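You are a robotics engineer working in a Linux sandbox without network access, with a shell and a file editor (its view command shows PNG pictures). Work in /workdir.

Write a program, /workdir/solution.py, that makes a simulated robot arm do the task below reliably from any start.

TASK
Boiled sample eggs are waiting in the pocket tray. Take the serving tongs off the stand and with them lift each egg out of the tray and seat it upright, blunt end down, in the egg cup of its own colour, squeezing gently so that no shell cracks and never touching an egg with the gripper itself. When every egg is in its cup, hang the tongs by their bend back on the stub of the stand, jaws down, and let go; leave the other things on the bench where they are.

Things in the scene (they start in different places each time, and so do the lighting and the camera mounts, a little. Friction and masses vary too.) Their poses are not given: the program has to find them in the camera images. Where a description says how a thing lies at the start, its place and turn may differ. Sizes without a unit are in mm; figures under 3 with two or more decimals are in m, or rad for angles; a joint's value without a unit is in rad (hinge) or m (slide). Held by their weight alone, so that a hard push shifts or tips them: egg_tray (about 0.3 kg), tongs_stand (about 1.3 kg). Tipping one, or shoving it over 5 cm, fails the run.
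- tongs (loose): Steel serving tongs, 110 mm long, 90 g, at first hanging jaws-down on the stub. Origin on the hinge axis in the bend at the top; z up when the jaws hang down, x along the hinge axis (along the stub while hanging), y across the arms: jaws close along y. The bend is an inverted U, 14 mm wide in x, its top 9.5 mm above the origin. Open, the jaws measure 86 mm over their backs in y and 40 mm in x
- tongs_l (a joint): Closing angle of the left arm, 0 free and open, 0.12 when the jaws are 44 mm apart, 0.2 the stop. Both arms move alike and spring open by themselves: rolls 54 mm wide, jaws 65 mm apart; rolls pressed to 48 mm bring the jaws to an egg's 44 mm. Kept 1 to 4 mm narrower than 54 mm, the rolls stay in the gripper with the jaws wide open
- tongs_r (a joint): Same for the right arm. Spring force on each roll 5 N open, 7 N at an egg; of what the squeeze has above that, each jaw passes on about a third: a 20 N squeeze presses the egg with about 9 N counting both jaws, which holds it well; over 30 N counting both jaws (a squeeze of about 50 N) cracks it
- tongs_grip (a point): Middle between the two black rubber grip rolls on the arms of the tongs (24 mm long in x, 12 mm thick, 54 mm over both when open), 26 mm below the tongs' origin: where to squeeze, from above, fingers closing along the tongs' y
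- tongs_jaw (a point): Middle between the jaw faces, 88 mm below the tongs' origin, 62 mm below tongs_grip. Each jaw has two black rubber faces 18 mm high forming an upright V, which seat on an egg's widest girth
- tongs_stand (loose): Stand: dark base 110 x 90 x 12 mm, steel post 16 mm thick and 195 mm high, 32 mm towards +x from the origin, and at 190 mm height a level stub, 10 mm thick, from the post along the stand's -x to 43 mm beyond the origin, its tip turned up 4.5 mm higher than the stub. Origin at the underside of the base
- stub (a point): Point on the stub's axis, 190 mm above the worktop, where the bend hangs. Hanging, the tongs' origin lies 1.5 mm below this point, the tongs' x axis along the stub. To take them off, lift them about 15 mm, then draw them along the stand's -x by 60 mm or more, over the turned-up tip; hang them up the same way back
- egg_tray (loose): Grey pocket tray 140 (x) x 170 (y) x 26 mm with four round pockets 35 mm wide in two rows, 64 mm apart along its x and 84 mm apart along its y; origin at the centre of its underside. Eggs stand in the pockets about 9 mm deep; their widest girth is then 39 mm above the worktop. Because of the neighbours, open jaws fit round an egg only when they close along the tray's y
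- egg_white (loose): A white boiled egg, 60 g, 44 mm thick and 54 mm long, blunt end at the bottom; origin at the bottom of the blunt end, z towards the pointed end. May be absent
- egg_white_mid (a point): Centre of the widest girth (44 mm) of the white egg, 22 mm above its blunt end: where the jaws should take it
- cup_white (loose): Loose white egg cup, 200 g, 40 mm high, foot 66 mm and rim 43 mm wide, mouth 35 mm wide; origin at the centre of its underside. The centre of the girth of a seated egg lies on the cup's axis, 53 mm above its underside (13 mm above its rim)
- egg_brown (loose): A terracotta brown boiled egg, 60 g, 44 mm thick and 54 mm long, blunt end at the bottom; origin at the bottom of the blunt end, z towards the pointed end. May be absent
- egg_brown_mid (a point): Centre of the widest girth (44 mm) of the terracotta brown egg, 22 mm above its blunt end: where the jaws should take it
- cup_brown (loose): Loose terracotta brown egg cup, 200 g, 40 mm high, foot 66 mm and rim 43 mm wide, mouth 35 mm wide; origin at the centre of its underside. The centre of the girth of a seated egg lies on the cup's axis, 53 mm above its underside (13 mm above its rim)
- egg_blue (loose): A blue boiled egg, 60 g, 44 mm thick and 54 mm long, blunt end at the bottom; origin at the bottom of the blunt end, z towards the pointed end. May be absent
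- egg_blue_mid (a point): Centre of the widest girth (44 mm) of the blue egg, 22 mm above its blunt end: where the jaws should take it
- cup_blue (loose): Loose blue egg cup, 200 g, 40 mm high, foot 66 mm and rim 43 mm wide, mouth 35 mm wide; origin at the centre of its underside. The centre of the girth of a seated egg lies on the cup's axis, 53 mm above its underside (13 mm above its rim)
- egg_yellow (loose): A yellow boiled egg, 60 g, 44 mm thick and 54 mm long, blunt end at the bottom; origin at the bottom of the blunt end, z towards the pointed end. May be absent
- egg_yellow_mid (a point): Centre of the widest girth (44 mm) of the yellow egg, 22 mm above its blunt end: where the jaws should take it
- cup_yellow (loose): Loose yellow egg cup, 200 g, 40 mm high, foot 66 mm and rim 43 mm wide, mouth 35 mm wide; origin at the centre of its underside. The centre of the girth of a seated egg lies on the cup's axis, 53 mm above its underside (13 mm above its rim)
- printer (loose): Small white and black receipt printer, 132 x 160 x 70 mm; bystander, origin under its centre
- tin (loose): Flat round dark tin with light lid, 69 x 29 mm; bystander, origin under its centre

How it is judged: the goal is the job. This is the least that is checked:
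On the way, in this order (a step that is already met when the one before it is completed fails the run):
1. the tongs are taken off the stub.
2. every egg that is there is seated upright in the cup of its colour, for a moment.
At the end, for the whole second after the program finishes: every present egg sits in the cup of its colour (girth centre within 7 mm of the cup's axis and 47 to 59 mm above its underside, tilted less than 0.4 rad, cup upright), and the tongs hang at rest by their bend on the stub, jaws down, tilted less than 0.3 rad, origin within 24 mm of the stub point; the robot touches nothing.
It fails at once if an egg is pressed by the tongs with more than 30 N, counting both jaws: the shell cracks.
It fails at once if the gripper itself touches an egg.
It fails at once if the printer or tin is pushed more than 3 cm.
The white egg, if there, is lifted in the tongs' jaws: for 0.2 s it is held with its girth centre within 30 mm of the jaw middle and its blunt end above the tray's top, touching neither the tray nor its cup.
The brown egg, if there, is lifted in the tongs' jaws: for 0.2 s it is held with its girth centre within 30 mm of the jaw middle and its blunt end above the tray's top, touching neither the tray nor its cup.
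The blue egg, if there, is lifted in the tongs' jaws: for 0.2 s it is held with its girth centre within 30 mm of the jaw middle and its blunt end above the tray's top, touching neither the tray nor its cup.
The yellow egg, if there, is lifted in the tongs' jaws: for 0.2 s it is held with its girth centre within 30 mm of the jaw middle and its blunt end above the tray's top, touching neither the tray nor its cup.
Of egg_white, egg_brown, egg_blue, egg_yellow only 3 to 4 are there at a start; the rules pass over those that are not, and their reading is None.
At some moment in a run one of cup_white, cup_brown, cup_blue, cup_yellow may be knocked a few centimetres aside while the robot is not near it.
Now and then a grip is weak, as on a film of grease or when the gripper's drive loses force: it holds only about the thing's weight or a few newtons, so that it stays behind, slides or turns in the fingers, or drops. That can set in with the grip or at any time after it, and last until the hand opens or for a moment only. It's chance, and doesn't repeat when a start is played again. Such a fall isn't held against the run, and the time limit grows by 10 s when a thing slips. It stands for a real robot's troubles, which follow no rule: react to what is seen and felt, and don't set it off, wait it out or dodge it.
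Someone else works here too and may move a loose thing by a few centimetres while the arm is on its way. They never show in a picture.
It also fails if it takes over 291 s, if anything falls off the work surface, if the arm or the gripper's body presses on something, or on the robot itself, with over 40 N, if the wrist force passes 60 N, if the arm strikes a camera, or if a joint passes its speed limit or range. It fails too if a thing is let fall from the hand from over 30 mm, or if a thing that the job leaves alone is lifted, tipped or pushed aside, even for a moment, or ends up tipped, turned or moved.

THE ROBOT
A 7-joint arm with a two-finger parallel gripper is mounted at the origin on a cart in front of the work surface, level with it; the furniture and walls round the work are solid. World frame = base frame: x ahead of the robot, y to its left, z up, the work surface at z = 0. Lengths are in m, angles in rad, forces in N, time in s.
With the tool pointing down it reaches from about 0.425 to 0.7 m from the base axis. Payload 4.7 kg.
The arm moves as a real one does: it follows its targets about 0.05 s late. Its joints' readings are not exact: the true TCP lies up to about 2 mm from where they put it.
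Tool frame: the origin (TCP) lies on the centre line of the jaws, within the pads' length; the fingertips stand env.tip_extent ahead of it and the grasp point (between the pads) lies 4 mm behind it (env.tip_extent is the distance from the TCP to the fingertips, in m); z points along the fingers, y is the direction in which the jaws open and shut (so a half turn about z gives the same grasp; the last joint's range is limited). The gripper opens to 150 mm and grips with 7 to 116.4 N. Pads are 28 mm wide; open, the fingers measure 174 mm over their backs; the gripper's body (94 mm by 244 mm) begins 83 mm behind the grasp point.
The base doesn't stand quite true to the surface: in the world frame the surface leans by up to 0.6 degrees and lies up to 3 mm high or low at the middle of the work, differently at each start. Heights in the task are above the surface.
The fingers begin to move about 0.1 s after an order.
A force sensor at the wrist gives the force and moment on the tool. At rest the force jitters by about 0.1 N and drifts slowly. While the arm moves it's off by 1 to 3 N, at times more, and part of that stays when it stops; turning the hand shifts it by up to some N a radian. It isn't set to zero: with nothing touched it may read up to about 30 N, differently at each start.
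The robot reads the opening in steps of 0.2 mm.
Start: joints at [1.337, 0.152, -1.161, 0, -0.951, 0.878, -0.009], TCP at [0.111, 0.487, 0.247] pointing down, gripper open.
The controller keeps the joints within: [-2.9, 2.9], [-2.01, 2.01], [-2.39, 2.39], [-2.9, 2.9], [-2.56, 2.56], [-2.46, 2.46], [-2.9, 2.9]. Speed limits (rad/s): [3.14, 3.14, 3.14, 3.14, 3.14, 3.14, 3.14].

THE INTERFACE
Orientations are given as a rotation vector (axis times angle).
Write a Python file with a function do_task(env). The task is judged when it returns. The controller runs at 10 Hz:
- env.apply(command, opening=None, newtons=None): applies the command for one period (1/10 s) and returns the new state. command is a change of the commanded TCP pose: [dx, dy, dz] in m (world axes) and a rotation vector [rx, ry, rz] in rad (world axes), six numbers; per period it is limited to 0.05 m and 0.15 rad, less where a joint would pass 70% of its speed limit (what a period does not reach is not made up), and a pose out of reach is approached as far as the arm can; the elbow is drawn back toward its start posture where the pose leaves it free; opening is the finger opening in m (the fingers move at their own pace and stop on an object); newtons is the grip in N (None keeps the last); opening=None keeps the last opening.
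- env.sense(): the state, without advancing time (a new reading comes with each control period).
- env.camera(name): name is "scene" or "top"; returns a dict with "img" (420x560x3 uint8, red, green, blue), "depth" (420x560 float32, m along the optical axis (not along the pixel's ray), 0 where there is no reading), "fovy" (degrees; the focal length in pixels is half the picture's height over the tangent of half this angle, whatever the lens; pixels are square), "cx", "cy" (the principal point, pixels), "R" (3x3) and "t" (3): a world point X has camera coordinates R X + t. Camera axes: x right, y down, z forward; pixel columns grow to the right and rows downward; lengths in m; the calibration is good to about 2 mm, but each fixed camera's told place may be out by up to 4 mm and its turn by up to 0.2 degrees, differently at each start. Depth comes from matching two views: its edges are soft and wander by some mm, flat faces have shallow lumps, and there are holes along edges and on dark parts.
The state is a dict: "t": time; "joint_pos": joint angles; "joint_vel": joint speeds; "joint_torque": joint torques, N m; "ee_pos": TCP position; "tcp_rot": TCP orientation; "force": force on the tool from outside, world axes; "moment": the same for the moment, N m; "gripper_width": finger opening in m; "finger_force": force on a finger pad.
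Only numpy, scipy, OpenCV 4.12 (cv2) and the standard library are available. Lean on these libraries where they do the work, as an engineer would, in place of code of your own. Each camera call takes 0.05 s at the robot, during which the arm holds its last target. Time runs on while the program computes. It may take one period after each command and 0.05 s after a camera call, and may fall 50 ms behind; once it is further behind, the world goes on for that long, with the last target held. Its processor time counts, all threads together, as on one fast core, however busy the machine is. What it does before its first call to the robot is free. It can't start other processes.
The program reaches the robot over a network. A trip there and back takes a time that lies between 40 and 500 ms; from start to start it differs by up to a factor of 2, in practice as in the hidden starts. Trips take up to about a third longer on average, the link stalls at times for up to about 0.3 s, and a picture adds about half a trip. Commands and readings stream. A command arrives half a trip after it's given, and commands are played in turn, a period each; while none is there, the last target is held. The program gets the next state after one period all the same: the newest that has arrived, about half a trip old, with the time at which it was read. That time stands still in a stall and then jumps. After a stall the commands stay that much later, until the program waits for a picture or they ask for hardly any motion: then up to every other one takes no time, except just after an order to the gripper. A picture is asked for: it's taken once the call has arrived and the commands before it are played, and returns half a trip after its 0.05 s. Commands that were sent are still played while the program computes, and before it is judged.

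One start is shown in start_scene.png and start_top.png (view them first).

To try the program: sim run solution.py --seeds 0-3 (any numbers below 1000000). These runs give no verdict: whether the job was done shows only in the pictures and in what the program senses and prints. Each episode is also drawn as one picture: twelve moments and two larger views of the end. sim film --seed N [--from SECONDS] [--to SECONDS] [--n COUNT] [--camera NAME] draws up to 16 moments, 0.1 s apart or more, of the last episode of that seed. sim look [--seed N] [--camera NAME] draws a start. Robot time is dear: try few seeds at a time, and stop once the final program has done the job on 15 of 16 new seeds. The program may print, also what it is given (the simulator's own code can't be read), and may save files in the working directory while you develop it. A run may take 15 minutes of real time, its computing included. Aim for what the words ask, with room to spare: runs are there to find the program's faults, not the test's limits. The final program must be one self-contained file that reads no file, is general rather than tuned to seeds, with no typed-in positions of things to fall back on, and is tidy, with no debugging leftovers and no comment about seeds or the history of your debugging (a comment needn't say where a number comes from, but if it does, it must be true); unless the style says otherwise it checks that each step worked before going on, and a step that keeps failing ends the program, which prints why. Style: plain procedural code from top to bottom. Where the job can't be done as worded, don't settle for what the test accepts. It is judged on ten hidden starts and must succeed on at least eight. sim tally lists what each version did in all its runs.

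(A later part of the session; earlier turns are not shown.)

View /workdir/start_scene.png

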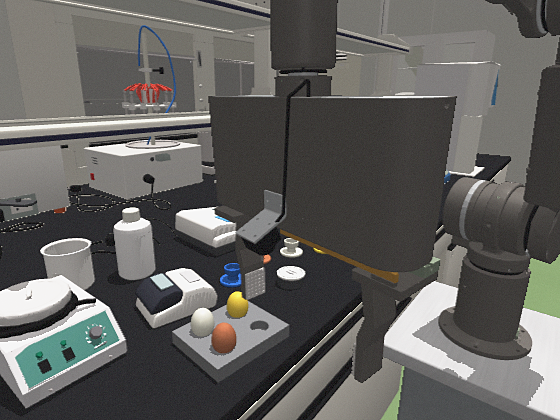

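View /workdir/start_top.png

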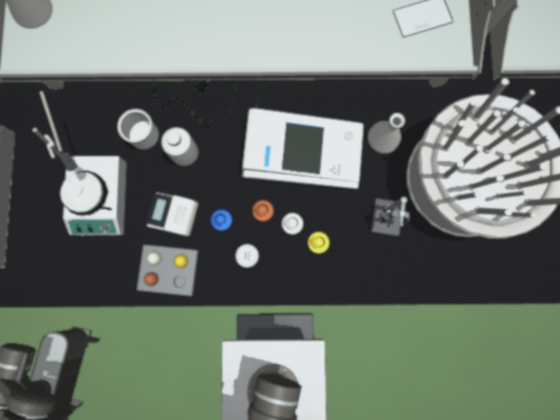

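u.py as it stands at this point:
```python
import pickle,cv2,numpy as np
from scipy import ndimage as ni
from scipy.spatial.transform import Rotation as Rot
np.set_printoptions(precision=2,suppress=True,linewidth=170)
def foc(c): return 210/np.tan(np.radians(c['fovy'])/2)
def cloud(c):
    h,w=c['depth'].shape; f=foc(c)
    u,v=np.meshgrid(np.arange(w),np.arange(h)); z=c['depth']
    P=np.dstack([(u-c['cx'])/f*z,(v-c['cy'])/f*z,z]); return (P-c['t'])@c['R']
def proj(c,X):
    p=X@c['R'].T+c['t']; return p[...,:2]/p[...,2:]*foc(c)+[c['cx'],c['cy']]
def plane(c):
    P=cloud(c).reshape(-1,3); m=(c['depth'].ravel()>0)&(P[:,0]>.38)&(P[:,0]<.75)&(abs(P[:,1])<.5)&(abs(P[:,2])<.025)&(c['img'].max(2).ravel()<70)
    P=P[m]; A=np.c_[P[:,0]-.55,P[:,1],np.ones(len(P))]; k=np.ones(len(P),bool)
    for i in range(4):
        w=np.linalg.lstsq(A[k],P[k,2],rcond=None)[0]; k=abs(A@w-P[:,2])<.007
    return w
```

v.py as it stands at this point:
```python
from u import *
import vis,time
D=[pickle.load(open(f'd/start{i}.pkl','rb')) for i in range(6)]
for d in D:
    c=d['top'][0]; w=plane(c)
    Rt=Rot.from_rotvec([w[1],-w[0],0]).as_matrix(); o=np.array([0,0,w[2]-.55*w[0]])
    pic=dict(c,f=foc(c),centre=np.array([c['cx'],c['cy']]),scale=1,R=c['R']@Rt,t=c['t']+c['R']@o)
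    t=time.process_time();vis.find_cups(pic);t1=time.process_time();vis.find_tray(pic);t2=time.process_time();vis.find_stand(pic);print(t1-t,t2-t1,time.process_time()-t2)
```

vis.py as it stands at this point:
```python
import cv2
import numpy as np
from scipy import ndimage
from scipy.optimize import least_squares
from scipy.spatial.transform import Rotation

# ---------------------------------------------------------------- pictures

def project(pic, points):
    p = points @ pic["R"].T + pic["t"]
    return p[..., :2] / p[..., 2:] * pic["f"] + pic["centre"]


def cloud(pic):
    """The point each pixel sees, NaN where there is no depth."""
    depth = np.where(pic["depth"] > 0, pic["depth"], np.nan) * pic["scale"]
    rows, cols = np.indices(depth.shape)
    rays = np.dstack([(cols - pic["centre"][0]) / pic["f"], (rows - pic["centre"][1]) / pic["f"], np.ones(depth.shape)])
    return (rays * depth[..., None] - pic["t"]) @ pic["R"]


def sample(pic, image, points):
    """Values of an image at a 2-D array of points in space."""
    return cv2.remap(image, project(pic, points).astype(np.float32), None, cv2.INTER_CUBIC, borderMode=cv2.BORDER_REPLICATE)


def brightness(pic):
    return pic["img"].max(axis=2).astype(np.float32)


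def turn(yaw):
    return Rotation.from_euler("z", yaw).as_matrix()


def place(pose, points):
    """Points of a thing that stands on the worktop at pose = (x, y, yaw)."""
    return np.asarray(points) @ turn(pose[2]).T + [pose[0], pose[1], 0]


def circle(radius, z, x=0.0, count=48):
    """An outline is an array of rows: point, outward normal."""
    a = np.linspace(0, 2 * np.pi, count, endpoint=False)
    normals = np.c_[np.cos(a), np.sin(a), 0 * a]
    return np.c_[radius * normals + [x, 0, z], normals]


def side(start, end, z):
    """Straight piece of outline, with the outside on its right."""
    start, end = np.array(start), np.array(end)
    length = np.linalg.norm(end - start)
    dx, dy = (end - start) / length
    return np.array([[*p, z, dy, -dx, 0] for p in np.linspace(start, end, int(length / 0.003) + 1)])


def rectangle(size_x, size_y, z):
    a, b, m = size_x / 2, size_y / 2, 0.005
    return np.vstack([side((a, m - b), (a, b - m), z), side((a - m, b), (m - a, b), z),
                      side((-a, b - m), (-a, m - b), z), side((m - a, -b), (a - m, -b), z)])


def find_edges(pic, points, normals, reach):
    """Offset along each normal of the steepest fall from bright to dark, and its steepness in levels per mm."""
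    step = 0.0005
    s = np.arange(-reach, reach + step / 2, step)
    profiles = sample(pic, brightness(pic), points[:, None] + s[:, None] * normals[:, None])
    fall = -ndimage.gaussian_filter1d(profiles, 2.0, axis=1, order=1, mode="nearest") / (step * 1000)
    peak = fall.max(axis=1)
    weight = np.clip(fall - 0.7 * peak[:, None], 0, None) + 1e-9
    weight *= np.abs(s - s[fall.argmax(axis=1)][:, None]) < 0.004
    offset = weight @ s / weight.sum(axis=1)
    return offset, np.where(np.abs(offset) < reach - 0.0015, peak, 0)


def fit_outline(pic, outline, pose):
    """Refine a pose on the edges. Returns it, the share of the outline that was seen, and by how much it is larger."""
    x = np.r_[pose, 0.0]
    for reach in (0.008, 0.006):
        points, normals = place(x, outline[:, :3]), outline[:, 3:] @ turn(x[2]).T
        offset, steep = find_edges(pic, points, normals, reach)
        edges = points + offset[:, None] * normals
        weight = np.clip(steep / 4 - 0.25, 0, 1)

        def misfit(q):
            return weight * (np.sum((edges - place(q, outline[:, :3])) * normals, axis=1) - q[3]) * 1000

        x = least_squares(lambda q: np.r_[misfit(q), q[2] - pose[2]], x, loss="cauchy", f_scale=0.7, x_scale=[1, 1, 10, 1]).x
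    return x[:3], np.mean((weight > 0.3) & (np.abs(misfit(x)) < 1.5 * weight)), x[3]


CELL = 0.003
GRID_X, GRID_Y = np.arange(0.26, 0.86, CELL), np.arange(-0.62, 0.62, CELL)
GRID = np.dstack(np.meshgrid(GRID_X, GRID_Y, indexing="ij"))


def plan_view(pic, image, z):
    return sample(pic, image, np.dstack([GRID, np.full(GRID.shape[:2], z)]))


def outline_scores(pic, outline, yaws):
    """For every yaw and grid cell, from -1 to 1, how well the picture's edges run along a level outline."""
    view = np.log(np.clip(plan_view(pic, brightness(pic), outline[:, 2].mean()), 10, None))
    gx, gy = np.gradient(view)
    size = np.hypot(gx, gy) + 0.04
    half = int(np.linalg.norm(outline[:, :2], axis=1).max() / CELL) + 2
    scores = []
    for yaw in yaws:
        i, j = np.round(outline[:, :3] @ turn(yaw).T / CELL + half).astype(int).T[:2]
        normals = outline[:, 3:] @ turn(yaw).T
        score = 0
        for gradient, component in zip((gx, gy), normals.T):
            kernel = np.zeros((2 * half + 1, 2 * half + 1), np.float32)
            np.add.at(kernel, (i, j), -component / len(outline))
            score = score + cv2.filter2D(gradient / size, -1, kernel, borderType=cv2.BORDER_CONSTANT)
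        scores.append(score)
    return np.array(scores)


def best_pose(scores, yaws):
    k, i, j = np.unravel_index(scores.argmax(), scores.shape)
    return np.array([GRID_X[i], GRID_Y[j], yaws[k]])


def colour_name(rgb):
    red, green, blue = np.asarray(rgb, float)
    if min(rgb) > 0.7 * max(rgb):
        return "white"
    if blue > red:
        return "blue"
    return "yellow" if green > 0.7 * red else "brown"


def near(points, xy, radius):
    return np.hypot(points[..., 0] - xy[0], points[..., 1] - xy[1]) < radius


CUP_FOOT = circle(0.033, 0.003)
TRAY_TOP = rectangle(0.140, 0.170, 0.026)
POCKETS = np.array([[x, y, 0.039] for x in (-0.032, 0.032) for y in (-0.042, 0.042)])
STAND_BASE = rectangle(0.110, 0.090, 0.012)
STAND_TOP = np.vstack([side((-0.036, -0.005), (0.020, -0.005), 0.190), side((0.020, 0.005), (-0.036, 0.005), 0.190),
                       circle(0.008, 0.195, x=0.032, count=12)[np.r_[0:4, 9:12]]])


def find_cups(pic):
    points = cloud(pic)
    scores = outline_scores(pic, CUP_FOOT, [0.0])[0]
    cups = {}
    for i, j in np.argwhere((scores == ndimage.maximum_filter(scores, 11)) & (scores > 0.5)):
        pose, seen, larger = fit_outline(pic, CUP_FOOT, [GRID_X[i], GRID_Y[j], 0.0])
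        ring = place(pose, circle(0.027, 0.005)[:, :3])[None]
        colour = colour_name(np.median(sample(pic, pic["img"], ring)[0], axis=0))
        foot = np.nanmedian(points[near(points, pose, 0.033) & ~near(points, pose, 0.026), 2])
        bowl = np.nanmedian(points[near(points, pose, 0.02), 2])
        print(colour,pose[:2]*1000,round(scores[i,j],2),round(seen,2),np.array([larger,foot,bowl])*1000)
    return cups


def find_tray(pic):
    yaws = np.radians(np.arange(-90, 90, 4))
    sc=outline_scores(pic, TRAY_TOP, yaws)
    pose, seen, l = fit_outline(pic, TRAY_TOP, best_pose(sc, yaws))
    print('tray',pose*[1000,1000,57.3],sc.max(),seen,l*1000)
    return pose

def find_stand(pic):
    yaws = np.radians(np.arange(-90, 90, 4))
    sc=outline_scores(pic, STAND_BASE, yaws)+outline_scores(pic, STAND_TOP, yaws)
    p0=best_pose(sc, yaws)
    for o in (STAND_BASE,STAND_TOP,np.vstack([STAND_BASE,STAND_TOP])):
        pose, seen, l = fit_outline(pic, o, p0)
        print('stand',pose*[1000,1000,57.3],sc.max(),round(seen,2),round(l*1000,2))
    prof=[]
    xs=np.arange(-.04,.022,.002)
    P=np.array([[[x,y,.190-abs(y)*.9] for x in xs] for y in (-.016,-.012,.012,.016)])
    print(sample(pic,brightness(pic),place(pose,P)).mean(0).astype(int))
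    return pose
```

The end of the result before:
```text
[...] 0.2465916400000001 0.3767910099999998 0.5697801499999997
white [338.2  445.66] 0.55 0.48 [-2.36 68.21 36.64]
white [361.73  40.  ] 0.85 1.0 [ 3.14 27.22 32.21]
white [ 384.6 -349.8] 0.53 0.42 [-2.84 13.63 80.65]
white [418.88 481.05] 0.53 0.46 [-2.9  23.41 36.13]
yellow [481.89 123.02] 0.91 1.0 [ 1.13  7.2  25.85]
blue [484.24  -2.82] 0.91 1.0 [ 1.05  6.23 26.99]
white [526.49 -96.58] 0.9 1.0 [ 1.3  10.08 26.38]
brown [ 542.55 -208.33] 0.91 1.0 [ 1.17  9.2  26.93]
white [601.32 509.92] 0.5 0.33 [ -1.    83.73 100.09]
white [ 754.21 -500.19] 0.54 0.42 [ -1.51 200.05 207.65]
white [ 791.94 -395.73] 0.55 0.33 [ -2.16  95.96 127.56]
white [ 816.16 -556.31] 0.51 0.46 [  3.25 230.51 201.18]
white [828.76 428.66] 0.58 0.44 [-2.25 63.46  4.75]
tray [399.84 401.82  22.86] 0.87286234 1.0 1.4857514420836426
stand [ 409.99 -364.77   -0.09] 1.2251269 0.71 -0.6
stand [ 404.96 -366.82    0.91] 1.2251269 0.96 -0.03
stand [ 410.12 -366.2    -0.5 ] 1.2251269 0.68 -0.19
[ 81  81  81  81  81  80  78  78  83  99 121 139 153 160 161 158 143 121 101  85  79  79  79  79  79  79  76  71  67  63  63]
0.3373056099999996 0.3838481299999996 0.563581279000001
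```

```bash
cd /workdir; cat > probe.py <<'E'
import numpy as np, pickle, time, os
from scipy.spatial.transform import Rotation as Rot
def down(yaw,tilt=0,roll=0): return Rot.from_euler('z',yaw)*Rot.from_euler('x',roll)*Rot.from_euler('y',np.pi+tilt)
def do_task(env):
    first=(env.camera('top'),env.camera('scene'))
    s=env.sense()
    P=s['ee_pos'].copy(); R=Rot.from_rotvec(s['tcp_rot']); log=[]; shots=[]; touches=[]
    def move(p,r,v=0.4,shot=True,op=None):
        nonlocal P,R
        d=np.array(p)-P; w=(r*R.inv()).as_rotvec()
        n=int(max(10,19*np.linalg.norm(d)/v,19*np.linalg.norm(w)/1.0))
        u=np.linspace(0,1,n+1); u=10*u**3-15*u**4+6*u**5
        for k in np.diff(u): log.append(env.apply(np.r_[d*k,w*k],op,20))
        P=np.array(p,float);R=r
        for k in range(5): log.append(env.apply(np.zeros(6)))
        if shot:
            a,b=env.camera('top'),env.camera('scene'); log.append(env.apply(np.zeros(6))); shots.append((log[-1],a,b))
    move([.38,.25,.25],down(.2),op=0.0524)
    move([.42,.0,.25],down(-.4))
    move([.42,.0,.25],down(-.4,0,.3))
    move([.42,.0,.25],down(-.4,0,-.3))
    move([.42,.0,.42],down(-.4))
    move([.38,-.25,.25],down(-.8))
    move([.55,-.1,.25],down(-.2))
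    pickle.dump((first,log,shots,touches),open('/workdir/d/cal.pkl','wb'))
E
for s in 1 4; do sim run probe.py --seeds $s; mv d/cal.pkl d/cal$s.pkl; done
cat > v.py <<'E'
from u import *
import vis
from scipy.optimize import least_squares
def plate(a,b,r,z):
    ang=np.linspace(0,np.pi/2,12)
    arc=np.c_[a-r+r*np.cos(ang),b-r+r*np.sin(ang),0*ang+z,np.cos(ang),np.sin(ang),0*ang]
    h=np.vstack([vis.side((a,.07),(a,.0955),z)[:0],[[a,y,z,1,0,0] for y in np.linspace(.075,b-r,8)],arc,[[x,b,z,0,1,0] for x in (0.001,.003)]])
    return np.vstack([h,h*[-1,1,1,-1,1,1]])
S={};t=[]
for k in (0,1,4):
  first,log,sh,to=pickle.load(open(f'd/cal{k}.pkl','rb'))
  if k==0: sh=sh+pickle.load(open('d/hand.pkl','rb'))[1][4:5]
  S[k]=sh
  t.append(np.hstack([s[1]['img'][150:360,110:400,::-1] for s in sh]))
cv2.imwrite('pics/a.png',np.vstack(t))
def mk(c,q):
    C=-c['R'].T@c['t']+q[:3]/1000; R=c['R']@Rot.from_rotvec(q[3:6]/1000).as_matrix()
    return dict(c,f=foc(c),centre=np.array([c['cx'],c['cy']]),scale=1,R=R,t=-R@C)
x=np.r_[28.5,121,24,-214,np.zeros(18)]
for reach in(.012,.007,.005,.005):
    E=[]
    for i,k in enumerate(S):
        for s,c,_ in S[k]:
            R=Rot.from_rotvec(s['tcp_rot']); o=plate(*x[:4]/1000); p=mk(c,x[4+6*i:10+6*i])
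            P=R.apply(o[:,:3])+s['ee_pos']; N=R.apply(o[:,3:]); off,st=vis.find_edges(p,P,N,reach)
            out=vis.sample(p,vis.brightness(p),(P+(off[:,None]+.005)*N)[None])[0]
            e=vis.project(p,P+off[:,None]*N); n=vis.project(p,P+(off[:,None]+.001)*N)-e; n/=(n**2).sum(1)[:,None]
            E.append((i,s,c,e,n,(st>5)&(out<90)))
    def res(x,sep=False):
        r=[]
        for i,s,c,e,n,w in E:
            R=Rot.from_rotvec(s['tcp_rot']); o=plate(*x[:4]/1000); p=mk(c,x[4+6*i:10+6*i])
            r.append((((e-vis.project(p,R.apply(o[:,:3])+s['ee_pos']))*n).sum(1)*w))
        return r if sep else np.r_[np.concatenate(r),x[4:]*.3]
    x=least_squares(res,x,loss='soft_l1',f_scale=.5).x
print(x[:4],'\n',x[4:].reshape(3,6))
for r,(i,s,c,e,n,w) in zip(res(x,True),E):
    R=Rot.from_rotvec(s['tcp_rot']); N=R.apply(plate(*x[:4]/1000)[:,3:])
    p=mk(c,x[4+6*i:10+6*i]); P=R.inv().apply(vis.cloud(p).reshape(-1,3)-s['ee_pos']); m=(abs(P[:,0])<.02)&(P[:,1]>.075)&(P[:,1]<.11)&(P[:,2]<-.19)&(P[:,2]>-.24)
    print(i,w.sum(),np.linalg.lstsq(np.c_[N[w,:2],np.ones(w.sum())],r[w],rcond=None)[0],r[w].std().round(2),np.median(P[m,2])*1000, plane(p)*1000)
E
python3 v.py
```

View /workdir/pics/a.png

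```text
seed 1: ran (17.34 s)
  peaks (forces smoothed over 0.04 s; joint_speed as a share of its limit): {'wrist_N': 5.98, 'joint_speed': 0.33}
seed 1 drawn, picture: /workdir/pics/film_12_1.png
1 run
seed 4: ran (17.62 s)
  peaks (forces smoothed over 0.04 s; joint_speed as a share of its limit): {'wrist_N': 15.83, 'joint_speed': 0.33}
seed 4 drawn, picture: /workdir/pics/film_13_4.png
1 run
[  28.86  120.21   24.35 -216.32] 
 [[-0.51  2.19  0.67  3.77 -2.34 -0.28]
 [ 3.3  -1.55  3.64  3.29 -1.38  1.27]
 [ 2.   -0.51  6.67  2.34  0.97 -1.17]]
0 42 [ 0.    0.11 -0.25] 0.19 -216.0662277449375 [-2.13  2.11  5.9 ]
0 41 [-0.18 -0.11  0.25] 0.27 -217.70209775198444 [-1.29  1.37  5.74]
0 35 [-0.08  0.2  -0.08] 0.19 -217.9617455334895 [-0.13  2.35  5.79]
0 27 [ 0.19 -0.22  0.24] 0.14 -218.11591222333936 [0.12 2.34 5.86]
0 21 [-0.02 -0.39  0.22] 0.37 -215.87645374179087 [-2.41  2.03  6.18]
0 44 [ 0.01  0.19 -0.25] 0.18 -218.44655568055524 [-0.96  1.47  5.73]
0 32 [ 0.06  0.32 -0.29] 0.24 -217.37739886070926 [-1.68  1.99  6.02]
1 44 [ 0.03  0.15 -0.21] 0.18 -213.73372502064936 [-11.46  -2.57  -2.06]
1 40 [-0.01  0.41 -0.17] 0.29 -214.03025639667024 [-12.36  -2.26  -2.47]
1 42 [ 0.27  0.31 -0.22] 0.26 -213.95214214099414 [-15.12  -2.79  -2.26]
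1 29 [ 0.13 -0.16  0.19] 0.91 -217.3096693565342 [-12.34  -2.66  -2.13]
1 32 [-0.19  0.28 -0.32] 0.18 -214.92881309571413 [-13.01  -2.51  -2.16]
1 44 [ 0.13 -0.13 -0.17] 0.18 -213.52509252283446 [-12.37  -2.8   -2.21]
1 20 [-0.58  0.98 -0.63] 0.52 -213.1159228511822 [-10.26  -2.9   -2.07]
2 44 [ 0.07 -0.09  0.05] 0.16 -213.39193301073723 [-3.59 -4.41 -0.42]
2 44 [-0.43 -0.21  0.72] 0.52 -212.4905121847651 [-2.17 -5.09 -0.44]
2 44 [ 0.1  -0.22 -0.08] 0.24 -213.1031490605656 [-3.04 -5.05 -0.64]
2 19 [ 0.05 -0.65  0.05] 1.39 -215.0209815171814 [-0.64 -4.46 -0.5 ]
2 30 [-0.21 -0.39  0.26] 0.22 -214.005130701875 [-3.87 -4.46 -0.53]
2 34 [-0.03 -0.16  0.12] 0.14 -213.0147162106861 [-3.71 -5.54 -0.41]
2 17 [-1.56  1.04 -1.06] 0.56 -212.53840170412326 [-3.37 -6.15 -0.7 ]
```

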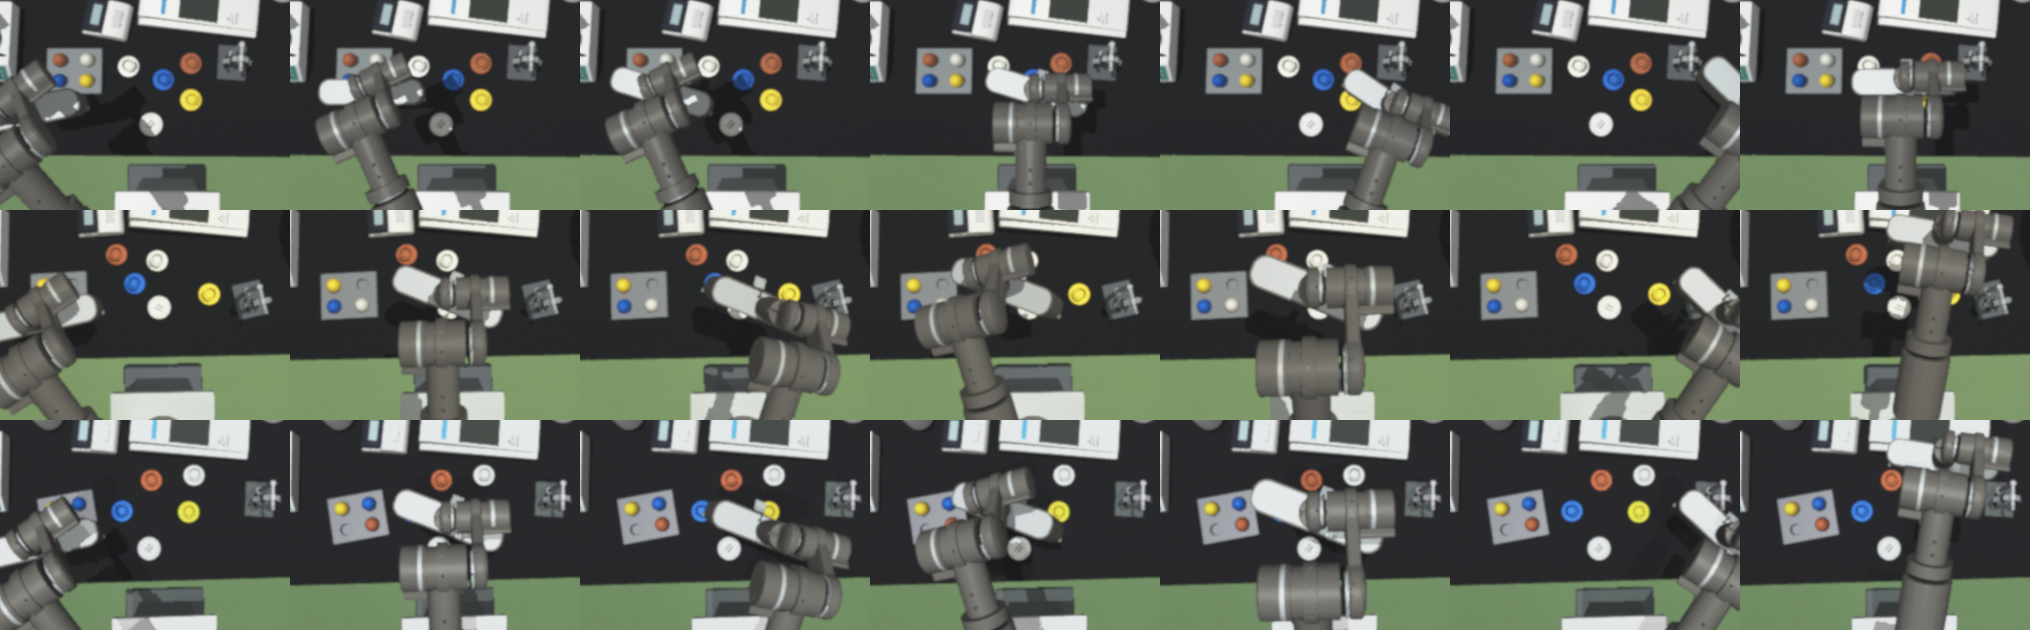

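```bash
cd /workdir; sed -i "s/  S\[k\]=sh/  if k: sh=[sh[i] for i in (0,1,2,4,5)]\n  else: sh=sh+[pickle.load(open('d\/hand.pkl','rb'))[1][i] for i in (3,5,6)]\n  S[k]=sh/; /t.append(np.hstack/d; /cv2.imwrite/d; s/soft_l1/cauchy/" v.py
python3 - <<'E'
s=open('/workdir/v.py').read()
s=s.replace("return np.vstack([h,h*[-1,1,1,-1,1,1]])","h=np.vstack([h,h*[-1,1,1,-1,1,1]]); return np.vstack([h,(h*[1,-1,1,1,-1,1])[np.r_[12:22,34:44]]])")
s=s.replace("(st>5)&(out<90))","(st>5)&(out<90)&((np.arange(len(st))<44)&(abs(np.sin(R.as_euler('zyx')[0]))<.9)|(np.arange(len(st))>=44)&(abs(off)<.002)&(reach<.006)|(abs(np.sin(R.as_euler('zyx')[0]))>.9)&(st>12)))")
s+='''
for k in (0,1,4):
    c=S[k][1][1] if 0 else pickle.load(open(f'd/start{k}.pkl','rb'))['top'][0]
    g=c['img'][...,1].astype(float); us=np.r_[130:220,345:560]; 
    d=np.diff(g[285:335][:,us],axis=0); w=np.clip(d-.5*d.max(0),0,None); v=(w*np.arange(49)[:,None]).sum(0)/w.sum(0)
    print(np.polyfit((us-280)/280,v,2))
'''
open('/workdir/v.py','w').write(s)
E
python3 v.py
```

```text
[  28.82  120.39   24.39 -216.19] 
 [[ 0.04  1.92  0.6   3.44 -2.88 -0.42]
 [ 3.57 -1.63  3.52  3.06 -1.65  1.05]
 [ 3.29  0.25  5.98  2.75 -0.32 -1.5 ]]
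0 58 [ 0.04  0.11 -0.25] 0.49 -216.1242779695942 [-2.68  2.47  5.73]
0 61 [-0.    0.15  0.09] 0.63 -217.70526425954594 [-1.81  1.72  5.57]
0 55 [ 0.16  0.4  -0.2 ] 0.61 -217.99393834716642 [-0.69  2.71  5.63]
0 38 [ 0.3  -0.35  0.33] 0.48 -218.01381500785624 [-0.41  2.68  5.7 ]
0 23 [-0.27 -0.49  0.33] 0.44 -215.74368688021664 [-2.97  2.38  6.02]
0 45 [-0.06  0.15 -0.22] 0.18 -218.25544205948856 [-1.52  1.81  5.56]
0 35 [ 0.19 -0.16  0.05] 0.35 -217.300260378529 [-2.25  2.33  5.85]
0 0 [0. 0. 0.] nan nan [-3.02  1.82  5.83]
0 1 [-0.04  0.31 -0.31] 0.0 -217.36565737712073 [-4.52  2.44  5.77]
0 0 [0. 0. 0.] nan nan [-1.34  1.39  6.01]
1 64 [ 0.16  0.06 -0.1 ] 0.34 -213.69366623091975 [-11.7   -2.35  -2.23]
1 56 [-0.11  0.17 -0.02] 0.32 -213.90971872385109 [-12.62  -2.03  -2.64]
1 42 [ 0.18  0.24 -0.18] 0.23 -213.78403171693313 [-15.38  -2.57  -2.43]
1 45 [-0.1   0.08 -0.2 ] 0.32 -214.80843349098873 [-13.26  -2.29  -2.33]
1 45 [ 0.09 -0.05 -0.18] 0.17 -213.36807587835932 [-12.61  -2.57  -2.38]
2 58 [ 0.14 -0.41  0.2 ] 0.4 -212.59802281192535 [-4.95 -4.83 -1.33]
2 60 [-0.43  0.06  0.61] 0.49 -211.66554696967194 [-3.48 -5.51 -1.35]
2 44 [ 0.04 -0.08 -0.05] 0.19 -212.25441504645917 [-4.3  -5.46 -1.56]
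2 44 [-0.06 -0.08  0.2 ] 0.25 -213.16740287933203 [-5.22 -4.89 -1.44]
2 35 [-0.11  0.19  0.14] 0.19 -212.31739227960713 [-5.01 -5.95 -1.33]
[ 0.04  1.84 20.09]
[-0.04 -5.54 10.76]
[-0.05 -7.95 24.58]
numpy/_core/_methods.py:222: RuntimeWarning: Degrees of freedom <= 0 for slice
  ret = _var(a, axis=axis, dtype=dtype, out=out, ddof=ddof,
numpy/_core/_methods.py:180: RuntimeWarning: invalid value encountered in divide
  arrmean = um.true_divide(arrmean, div, out=arrmean,
numpy/_core/_methods.py:214: RuntimeWarning: invalid value encountered in scalar divide
  ret = ret.dtype.type(ret / rcount)
numpy/_core/fromnumeric.py:3860: RuntimeWarning: Mean of empty slice.
  return _methods._mean(a, axis=axis, dtype=dtype,
numpy/_core/_methods.py:144: RuntimeWarning: invalid value encountered in scalar divide
  ret = ret.dtype.type(ret / rcount)
```

```bash
cd /workdir; python3 - <<'E'
s=open('vis.py').read()
s=s[:s.index('CUP_FOOT =')]
s=s.replace("import cv2\n","from types import SimpleNamespace\n\nimport cv2\n")
s+='''CUP_FOOT = circle(0.033, 0.003)
TRAY_TOP = rectangle(0.140, 0.170, 0.026)
POCKETS = np.array([[x, y, 0.039] for x in (-0.032, 0.032) for y in (-0.042, 0.042)])
STAND_BASE = rectangle(0.110, 0.090, 0.012) + [0.005, 0, 0, 0, 0, 0]
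STAND_TOP = np.vstack([side((-0.036, -0.005), (0.020, -0.005), 0.190), side((0.020, 0.005), (-0.036, 0.005), 0.190),
                       circle(0.008, 0.195, x=0.032, count=12)[np.r_[0:4, 9:12]]])
YAWS = np.radians(np.arange(-90, 90, 4))
PLATE = np.vstack([side((0.0288, 0.075), (0.0288, 0.094), -0.216), side((-0.0288, 0.094), (-0.0288, 0.075), -0.216),
                   circle(0.0244, -0.216, 0.0044)[:13] + [0, 0.096, 0, 0, 0, 0],
                   circle(0.0244, -0.216, -0.0044)[12:25] + [0, 0.096, 0, 0, 0, 0]])


class Failure(Exception):
    pass


def find_cups(pic):
    points = cloud(pic)
    scores = outline_scores(pic, CUP_FOOT, [0.0])[0]
    cups = {}
    for i, j in np.argwhere((scores == ndimage.maximum_filter(scores, 11)) & (scores > 0.68)):
        pose, seen, larger = fit_outline(pic, CUP_FOOT, [GRID_X[i], GRID_Y[j], 0.0])
        foot = np.nanmedian(points[near(points, pose, 0.033) & ~near(points, pose, 0.026), 2])
        tin_likeness = larger / 0.002 + foot / 0.015
        if seen > 0.7 and larger > -0.001 and tin_likeness < 2.3:
            ring = place(pose, circle(0.027, 0.005)[:, :3])[None]
            cups[colour_name(np.median(sample(pic, pic["img"], ring)[0], axis=0))] = pose
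    return cups


def find_tray(pic):
    pose, seen, _ = fit_outline(pic, TRAY_TOP, best_pose(outline_scores(pic, TRAY_TOP, YAWS), YAWS))
    return pose if seen > 0.75 else None


def find_eggs(pic, tray):
    points = cloud(pic)
    eggs = {}
    for mid in place(tray, POCKETS):
        top = near(points, mid, 0.013)
        if np.median(points[top, 2]) > 0.042:
            eggs[colour_name(np.median(pic["img"][top], axis=0))] = mid
    return eggs


def find_stand(pic):
    start = best_pose(outline_scores(pic, STAND_BASE, YAWS) + outline_scores(pic, STAND_TOP, YAWS), YAWS)
    pose, seen, _ = fit_outline(pic, np.vstack([STAND_BASE, STAND_TOP, STAND_TOP]), start)
    return pose if seen > 0.5 else None


def find_bend(pic, stand):
    xs = np.arange(-0.036, 0.0201, 0.0005)
    arms = np.array([[[x, y, 0.190 - 0.9 * abs(y)] for x in xs] for y in (-0.016, -0.012, 0.012, 0.016)])
    profile = sample(pic, brightness(pic), place(stand, arms)).mean(axis=0)
    weight = np.clip(profile - (profile.max() + np.median(profile)) / 2, 0, None)
    return weight @ xs / weight.sum()


# ---------------------------------------------------------------- robot

def hand_down(yaw):
    return Rotation.from_euler("z", yaw) * Rotation.from_euler("y", np.pi)


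def step(rig, position=None, rotation=None):
    """One control period, towards a pose in the worktop's frame."""
    position = rig.position if position is None else position
    rotation = rig.rotation if rotation is None else rotation
    change = rig.lean.apply([position - rig.position, (rotation * rig.rotation.inv()).as_rotvec()])
    rig.state = rig.env.apply(change.ravel(), rig.opening, SQUEEZE)
    rig.position, rig.rotation = np.array(position), rotation


def hand_pose(rig):
    back = rig.lean.inv()
    return back.apply(rig.state["ee_pos"] - rig.origin), back * Rotation.from_rotvec(rig.state["tcp_rot"])


def wait(rig, periods):
    for _ in range(periods):
        step(rig)


def settle(rig):
    wait(rig, 3)
    for _ in range(12):
        if np.abs(rig.state["joint_vel"]).max() < 0.008:
            break
        step(rig)


def move(rig, position, rotation=None, speed=0.3):
    start, start_rotation = rig.position, rig.rotation
    shift = np.asarray(position) - start
    spin = np.zeros(3) if rotation is None else (rotation * start_rotation.inv()).as_rotvec()
    distance = np.linalg.norm(shift)
    seconds = max(1.57 * distance / speed, 1.57 * np.linalg.norm(spin) / 0.9, 3 * np.sqrt(distance), 0.3)
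    for u in np.linspace(0, 1, int(seconds * 10) + 2)[1:]:
        share = (1 - np.cos(np.pi * u)) / 2
        step(rig, start + share * shift, Rotation.from_rotvec(share * spin) * start_rotation)


def trim(rig):
    """Take out what the arm, at rest and touching nothing, is off its target."""
    settle(rig)
    target = rig.position, rig.rotation
    rig.position, rig.rotation = hand_pose(rig)
    move(rig, *target)


def creep(rig, position, speed, limit):
    settle(rig)
    zero = rig.state["force"]
    start = rig.position
    count = int(np.linalg.norm(position - start) / speed * 10) + 1
    for u in np.r_[np.linspace(0, 1, count + 1)[1:], 1, 1, 1]:
        step(rig, start + u * (position - start))
        if np.linalg.norm(rig.state["force"] - zero) > limit:
            return False
    return True


def set_fingers(rig, opening, speed=0.015):
    for rig.opening in np.linspace(rig.opening, opening, int(abs(opening - rig.opening) / speed * 10) + 2)[1:]:
        step(rig)
    wait(rig, 5)


def posed(rig, raw, fix):
    rotation = raw["R"] @ Rotation.from_rotvec(fix[3:]).as_matrix()
    centre = -raw["R"].T @ raw["t"] + fix[:3]
    return {"img": raw["img"], "depth": raw["depth"], "scale": 1.0,
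            "f": raw["img"].shape[0] / 2 / np.tan(np.radians(raw["fovy"]) / 2), "centre": np.array([raw["cx"], raw["cy"]]),
            "R": rotation @ rig.lean.as_matrix(), "t": rotation @ (rig.origin - centre)}


def picture(rig, name):
    pic = posed(rig, rig.env.camera(name), rig.fix[name])
    pic["scale"] = rig.scale[name]
    return pic


def worktop_plane(pic):
    points = cloud(pic)[(brightness(pic) < 85) & (pic["depth"] > 0)]
    points = points[(np.abs(points[:, 0] - 0.53) < 0.2) & (np.abs(points[:, 1]) < 0.48)]
    rows, plane = np.c_[points[:, :2], np.ones(len(points))], np.zeros(3)
    for band in (0.025, 0.012, 0.007, 0.007):
        keep = np.abs(rows @ plane - points[:, 2]) < band
        plane = np.linalg.lstsq(rows[keep], points[keep, 2], rcond=None)[0]
    return plane


def plate_view(rig):
    settle(rig)
    raw = rig.env.camera("top")
    step(rig)
    position, rotation = hand_pose(rig)
    return raw, rotation.apply(PLATE[:, :3]) + position, rotation.apply(PLATE[:, 3:])


def top_camera_fix(rig, views):
    fix = np.zeros(6)
    for reach in (0.014, 0.007, 0.005):
        marks = []
        for raw, points, normals in views:
            pic = posed(rig, raw, fix)
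            offset, steep = find_edges(pic, points, normals, reach)
            edges = points + offset[:, None] * normals
            outside = sample(pic, brightness(pic), (edges + 0.005 * normals)[None])[0]
            across = project(pic, edges + 0.001 * normals) - project(pic, edges)
            good = (steep > 5) & (outside < 100)
            marks.append((raw, points[good], project(pic, edges[good]), (across / np.sum(across ** 2, axis=1)[:, None])[good]))

        def misfit(q):
            return np.concatenate([np.sum((seen - project(posed(rig, raw, q), points)) * across, axis=1)
                                   for raw, points, seen, across in marks])

        fix = least_squares(lambda q: np.r_[misfit(q), q[:3] / 0.004, q[3:] / 0.0012], fix, loss="soft_l1", f_scale=0.7, x_scale=0.001).x
    print('fix',fix*1000,np.sum(np.abs(misfit(fix))<1),len(misfit(fix)))
    return fix


def free_spot(pic):
    points = cloud(pic)[::2, ::2].reshape(-1, 3)
    plane = worktop_plane(pic)
    height = points[:, 2] - points[:, :2] @ plane[:2] - plane[2]
    low, tall = cKDTree(points[height > 0.014, :2]), cKDTree(points[height > 0.05, :2])
    spots = np.array([[r * np.cos(a), r * np.sin(a)] for r in np.arange(0.43, 0.6, 0.02) for a in np.arange(-0.5, 0.5, 0.04)])
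    room = np.minimum(low.query(spots)[0] - 0.03, tall.query(spots)[0] - 0.13)
    best = np.argmax(np.minimum(room, 0.05) - 0.05 * np.abs(spots[:, 1]))
    print('spot',spots[best],room[best])
    return np.r_[spots[best], spots[best] @ plane[:2] + plane[2]]


def facing(position):
    return hand_down(np.arctan2(position[1], position[0]) - 0.4)


def calibrate(rig):
    first = picture(rig, "top")
    views = []
    for position in ([0.38, 0.25, 0.25], [0.38, -0.25, 0.25]):
        move(rig, position, facing(position), 0.4)
        trim(rig)
        views.append(plate_view(rig))
    scene = picture(rig, "scene")
    spot = free_spot(first)
    move(rig, np.r_[spot[:2], 0.25], facing(spot))
    views.append(plate_view(rig))
    move(rig, spot + [0, 0, 0.06])
    creep(rig, spot + [0, 0, 0.025], 0.03, 5)
    views.append(plate_view(rig))
    if creep(rig, spot - [0, 0, 0.01], 0.007, 3):
        raise Failure("no worktop")
    wait(rig, 2)
    touched = hand_pose(rig)[0] - [0, 0, rig.env.tip_extent]
    move(rig, np.r_[spot[:2], 0.25])
    rig.fix["top"] = top_camera_fix(rig, views)
    slope = (worktop_plane(first) + worktop_plane(scene))[:2] / 2
    print('touch',touched,spot,slope*1000)
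    rig.lean = Rotation.from_rotvec([slope[1], -slope[0], 0])
    rig.origin = np.array([0, 0, touched[2] - slope @ touched[:2]])
    rig.position, rig.rotation = rig.lean.inv().apply(rig.position - rig.origin), rig.lean.inv() * rig.rotation
    for name in ("top", "scene"):
        pic = picture(rig, name)
        height = (-pic["R"].T @ pic["t"])[2]
        rig.scale[name] = height / (height - worktop_plane(pic) @ [0.53, 0, 1])
    print(rig.scale)


SQUEEZE = 20.0
HOLD = 0.0524
DEEP = 0.008


def up(dz):
    return np.array([0, 0, dz])


def both(rig, tag):
    settle(rig)
    rig.env.note(tag, rig)
    return picture(rig, "top"), picture(rig, "scene")


def do_task(env):
    np.set_printoptions(precision=4,suppress=True)
    state = env.sense()
    rig = SimpleNamespace(env=env, state=state, position=state["ee_pos"], rotation=Rotation.from_rotvec(state["tcp_rot"]),
                          opening=0.0, lean=Rotation.identity(), origin=np.zeros(3),
                          fix={"top": np.zeros(6), "scene": np.zeros(6)}, scale={"top": 1.0, "scene": 1.0})
    calibrate(rig)
    rig.opening = 0.085
    move(rig, [0.40, 0.2, 0.25], hand_down(0))
    top, scene = both(rig, 'stand')
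    stand = find_stand(top); bend = find_bend(top, stand)
    print('stand',stand,bend)
    grip = place(stand, [bend, 0, 0.1625 - DEEP])
    move(rig, np.r_[grip[:2], 0.25], hand_down(stand[2]))
    trim(rig)
    both(rig, 'overstand')
    print(creep(rig, grip, 0.04, 4))
    settle(rig); f=rig.state['force']
    set_fingers(rig, 0.06, 0.05); set_fingers(rig, HOLD)
    print('grip',rig.state['force']-f,rig.state['gripper_width'],rig.state['finger_force'])
    both(rig,'gripped')
    print(creep(rig, grip+up(.015), 0.02, 4))
    away = place(stand, [bend-.07, 0, grip[2]+.015])
    print(creep(rig, away, 0.04, 4))
    move(rig, np.r_[away[:2], 0.22])
    move(rig, [0.42,-0.05,0.22], hand_down(0))
    top, scene = both(rig, 'tray')
    tray = find_tray(top); eggs = find_eggs(top, tray)
    print(tray, eggs)
    for y in (0,.9,-.65):
        move(rig, [0.36,0.33,0.22], hand_down(y))
        top, scene = both(rig, 'inspect')
    for colour, egg in eggs.items():
        at = egg + up(0.062 - DEEP + 0.003)
        move(rig, np.r_[at[:2], 0.2], hand_down(tray[2]))
        move(rig, at + up(.05))
        trim(rig)
        both(rig,'overegg')
        print(colour, creep(rig, at, 0.03, 3))
        settle(rig); f=rig.state['force']
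        set_fingers(rig, 0.040)
        print('egg',rig.state['force']-f,rig.state['gripper_width'],rig.state['finger_force'])
        move(rig, np.r_[at[:2], 0.2], speed=0.15)
        move(rig, [0.36,0.33,0.2])
        top, scene = both(rig, 'held')
        cup = find_cups(top)[colour]
        at = np.r_[cup[:2], at[2] + 0.014]
        move(rig, np.r_[at[:2], 0.2], hand_down(0 if cup[1]-stand[1]>.2 else np.pi/2))
        move(rig, at + up(.03))
        trim(rig)
        both(rig,'overcup')
        print(creep(rig, at+up(.005), 0.02, 3), creep(rig, at-up(.003), 0.004, 1.2))
        print('seat',(hand_pose(rig)[0]-at)*1000)
        set_fingers(rig, HOLD)
        move(rig, np.r_[at[:2], 0.2], speed=0.1)
        both(rig,'placed')
    move(rig, [0.40, 0.2, 0.22], hand_down(0))
    top, scene = both(rig, 'stand2')
    stand = find_stand(top); print(stand)
    away = place(stand, [bend-.07, 0, grip[2]+.015])
    move(rig, np.r_[away[:2], 0.22], hand_down(stand[2]))
    move(rig, away); trim(rig)
    both(rig,'away')
    grip = place(stand, [bend, 0, 0.1625 - DEEP])
    print(creep(rig, grip+up(.015), 0.03, 2.5))
    print(creep(rig, grip-up(.002), 0.008, 1.2), (hand_pose(rig)[0]-grip)*1000)
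    set_fingers(rig, 0.06); set_fingers(rig, 0.085,.05)
    move(rig, np.r_[grip[:2], 0.25], speed=0.1)
    move(rig, [0.40, 0.2, 0.25], hand_down(0))
    both(rig,'end')
'''
s=s.replace("from scipy.spatial.transform","from scipy.spatial import cKDTree\nfrom scipy.spatial.transform")
open('base.py','w').write(s)
E
cat > wrap.txt <<'E'


# ---- development logging
import pickle as _pk, time as _tm, traceback as _tb, sys as _sys
_task = do_task
class _Env:
    def __init__(s, env):
        s.env=env; s.tip_extent=env.tip_extent; s.log=[]; s.pics=[]; s.tag=None; s.rig=None
        s.file=open('/workdir/d/run_%d.pkl'%int(_tm.time()*1000),'wb')
    def who(s):
        f=_sys._getframe(2); n=[]
        while f and f.f_code.co_name!='do_task' or (f and not n and 0):
            n.append(f.f_code.co_name); s.rig=f.f_locals.get('rig',s.rig); f=f.f_back
        return '/'.join(n[::-1])
    def sense(s): return s.env.sense()
    def note(s,tag,rig): s.tag=tag
    def apply(s,c,o=None,n=None):
        r=s.env.apply(c,o,n); _pk.dump(('s',dict(r,who=s.who(),op=o)),s.file); s.file.flush(); return r
    def camera(s,n):
        c=s.env.camera(n); w=s.who(); r=s.rig
        g={k:v for k,v in vars(r).items() if k!='env'}
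        _pk.dump(('c',dict(c,name=n,who=w,tag=s.tag,rig=g,state=s.env.sense())),s.file); s.file.flush(); return c
def do_task(env):
    e=_Env(env); print('log',e.file.name)
    _task(e)
E
cat > go.sh <<'E'
#!/bin/bash
# usage: go.sh program seeds
cat $1 wrap.txt > dev.py
sim run dev.py --seeds $2 | tee out.txt
python3 - <<'P'
import re,os
seed=None
for l in open('out.txt'):
    m=re.match(r'seed (\d+):',l)
    if m: seed=m[1]
    m=re.search(r'log (\S+pkl)',l)
    if m: os.rename(m[1],f'd/r{seed}.pkl')
P
E
chmod +x go.sh; ./go.sh base.py 0
```

```text
seed 0: stopped at 103.56 s: the program stopped with an error, or used up its computing time (103.56 s, 1.55 s of it while the program computed)
  peaks (forces smoothed over 0.04 s; joint_speed as a share of its limit): {'wrist_N': 17.63, 'joint_speed': 0.45}; upsets: ['cup_white knocked at 45.0 s']
  printed:
    Traceback (most recent call last):
      File "/workdir/dev.py", line 479, in do_task
        _task(e)
        ~~~~~^^^
      File "/workdir/dev.py", line 429, in do_task
        top, scene = both(rig, 'held')
                     ~~~~^^^^^^^^^^^^^
      File "/workdir/dev.py", line 382, in both
        return picture(rig, "top"), picture(rig, "scene")
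               ~~~~~~~^^^^^^^^^^^^
      File "/workdir/dev.py", line 277, in picture
        pic = posed(rig, rig.env.camera(name), rig.fix[name])
                         ~~~~~~~~~~~~~~^^^^^^
      File "/workdir/dev.py", line 476, in camera
        _pk.dump(('c',dict(c,name=n,who=w,tag=s.tag,rig=g,state=s.env.sense())),s.file); s.file.flush(); return c
        ~~~~~~~~^^^^^^^^^^^^^^^^^^^^^^^^^^^^^^^^^^^^^^^^^^^^^^^^^^^^^^^^^^^^^^^^^^^^^^^
    OSError: [Errno 27] File too large
    log /workdir/d/run_1799220415380.pkl
    spot [0.4427 0.0806] 0.02616185644245988
    fix [-2.0216 -0.9713 -0.7817  0.2364 -1.0133 -0.4894] 97 98
    touch [0.4433 0.081  0.0029] [0.4427 0.0806 0.006 ] [1.7984 7.2131]
    {'top': np.float64(1.0016122379199934), 'scene': np.float64(0.9922336526163026)}
    stand [ 0.5423 -0.2024 -0.0589] -0.005844917260561288
    True
    grip [-0.5194  0.2704 -0.4387] 0.052479000000000005 6.309292316436768
    True
    True
    [0.5173 0.2911 0.0061] {'yellow': array([0.4856, 0.2489, 0.039 ]), 'blue': array([0.485 , 0.3329, 0.039 ]), 'white': array([0.5495, 0.2493, 0.039 ]), 'brown': array([0.549 , 0.3333, 0.039 ])}
    yellow True
    egg [ 1.3186  0.8956 -0.1859] 0.047124 19.99505393155232
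    True False
    seat [-1.2373  0.412   2.5946]
    blue True
    egg [-0.4675 -0.6141 -0.3344] 0.047277 19.991656243801117
    True False
    seat [0.1676 0.4812 3.1998]
    white True
    egg [-0.2389 -1.2052 -0.5781] 0.047736 19.99260663986206
seed 0 drawn, picture: /workdir/pics/film_14_0.png
1 run
```

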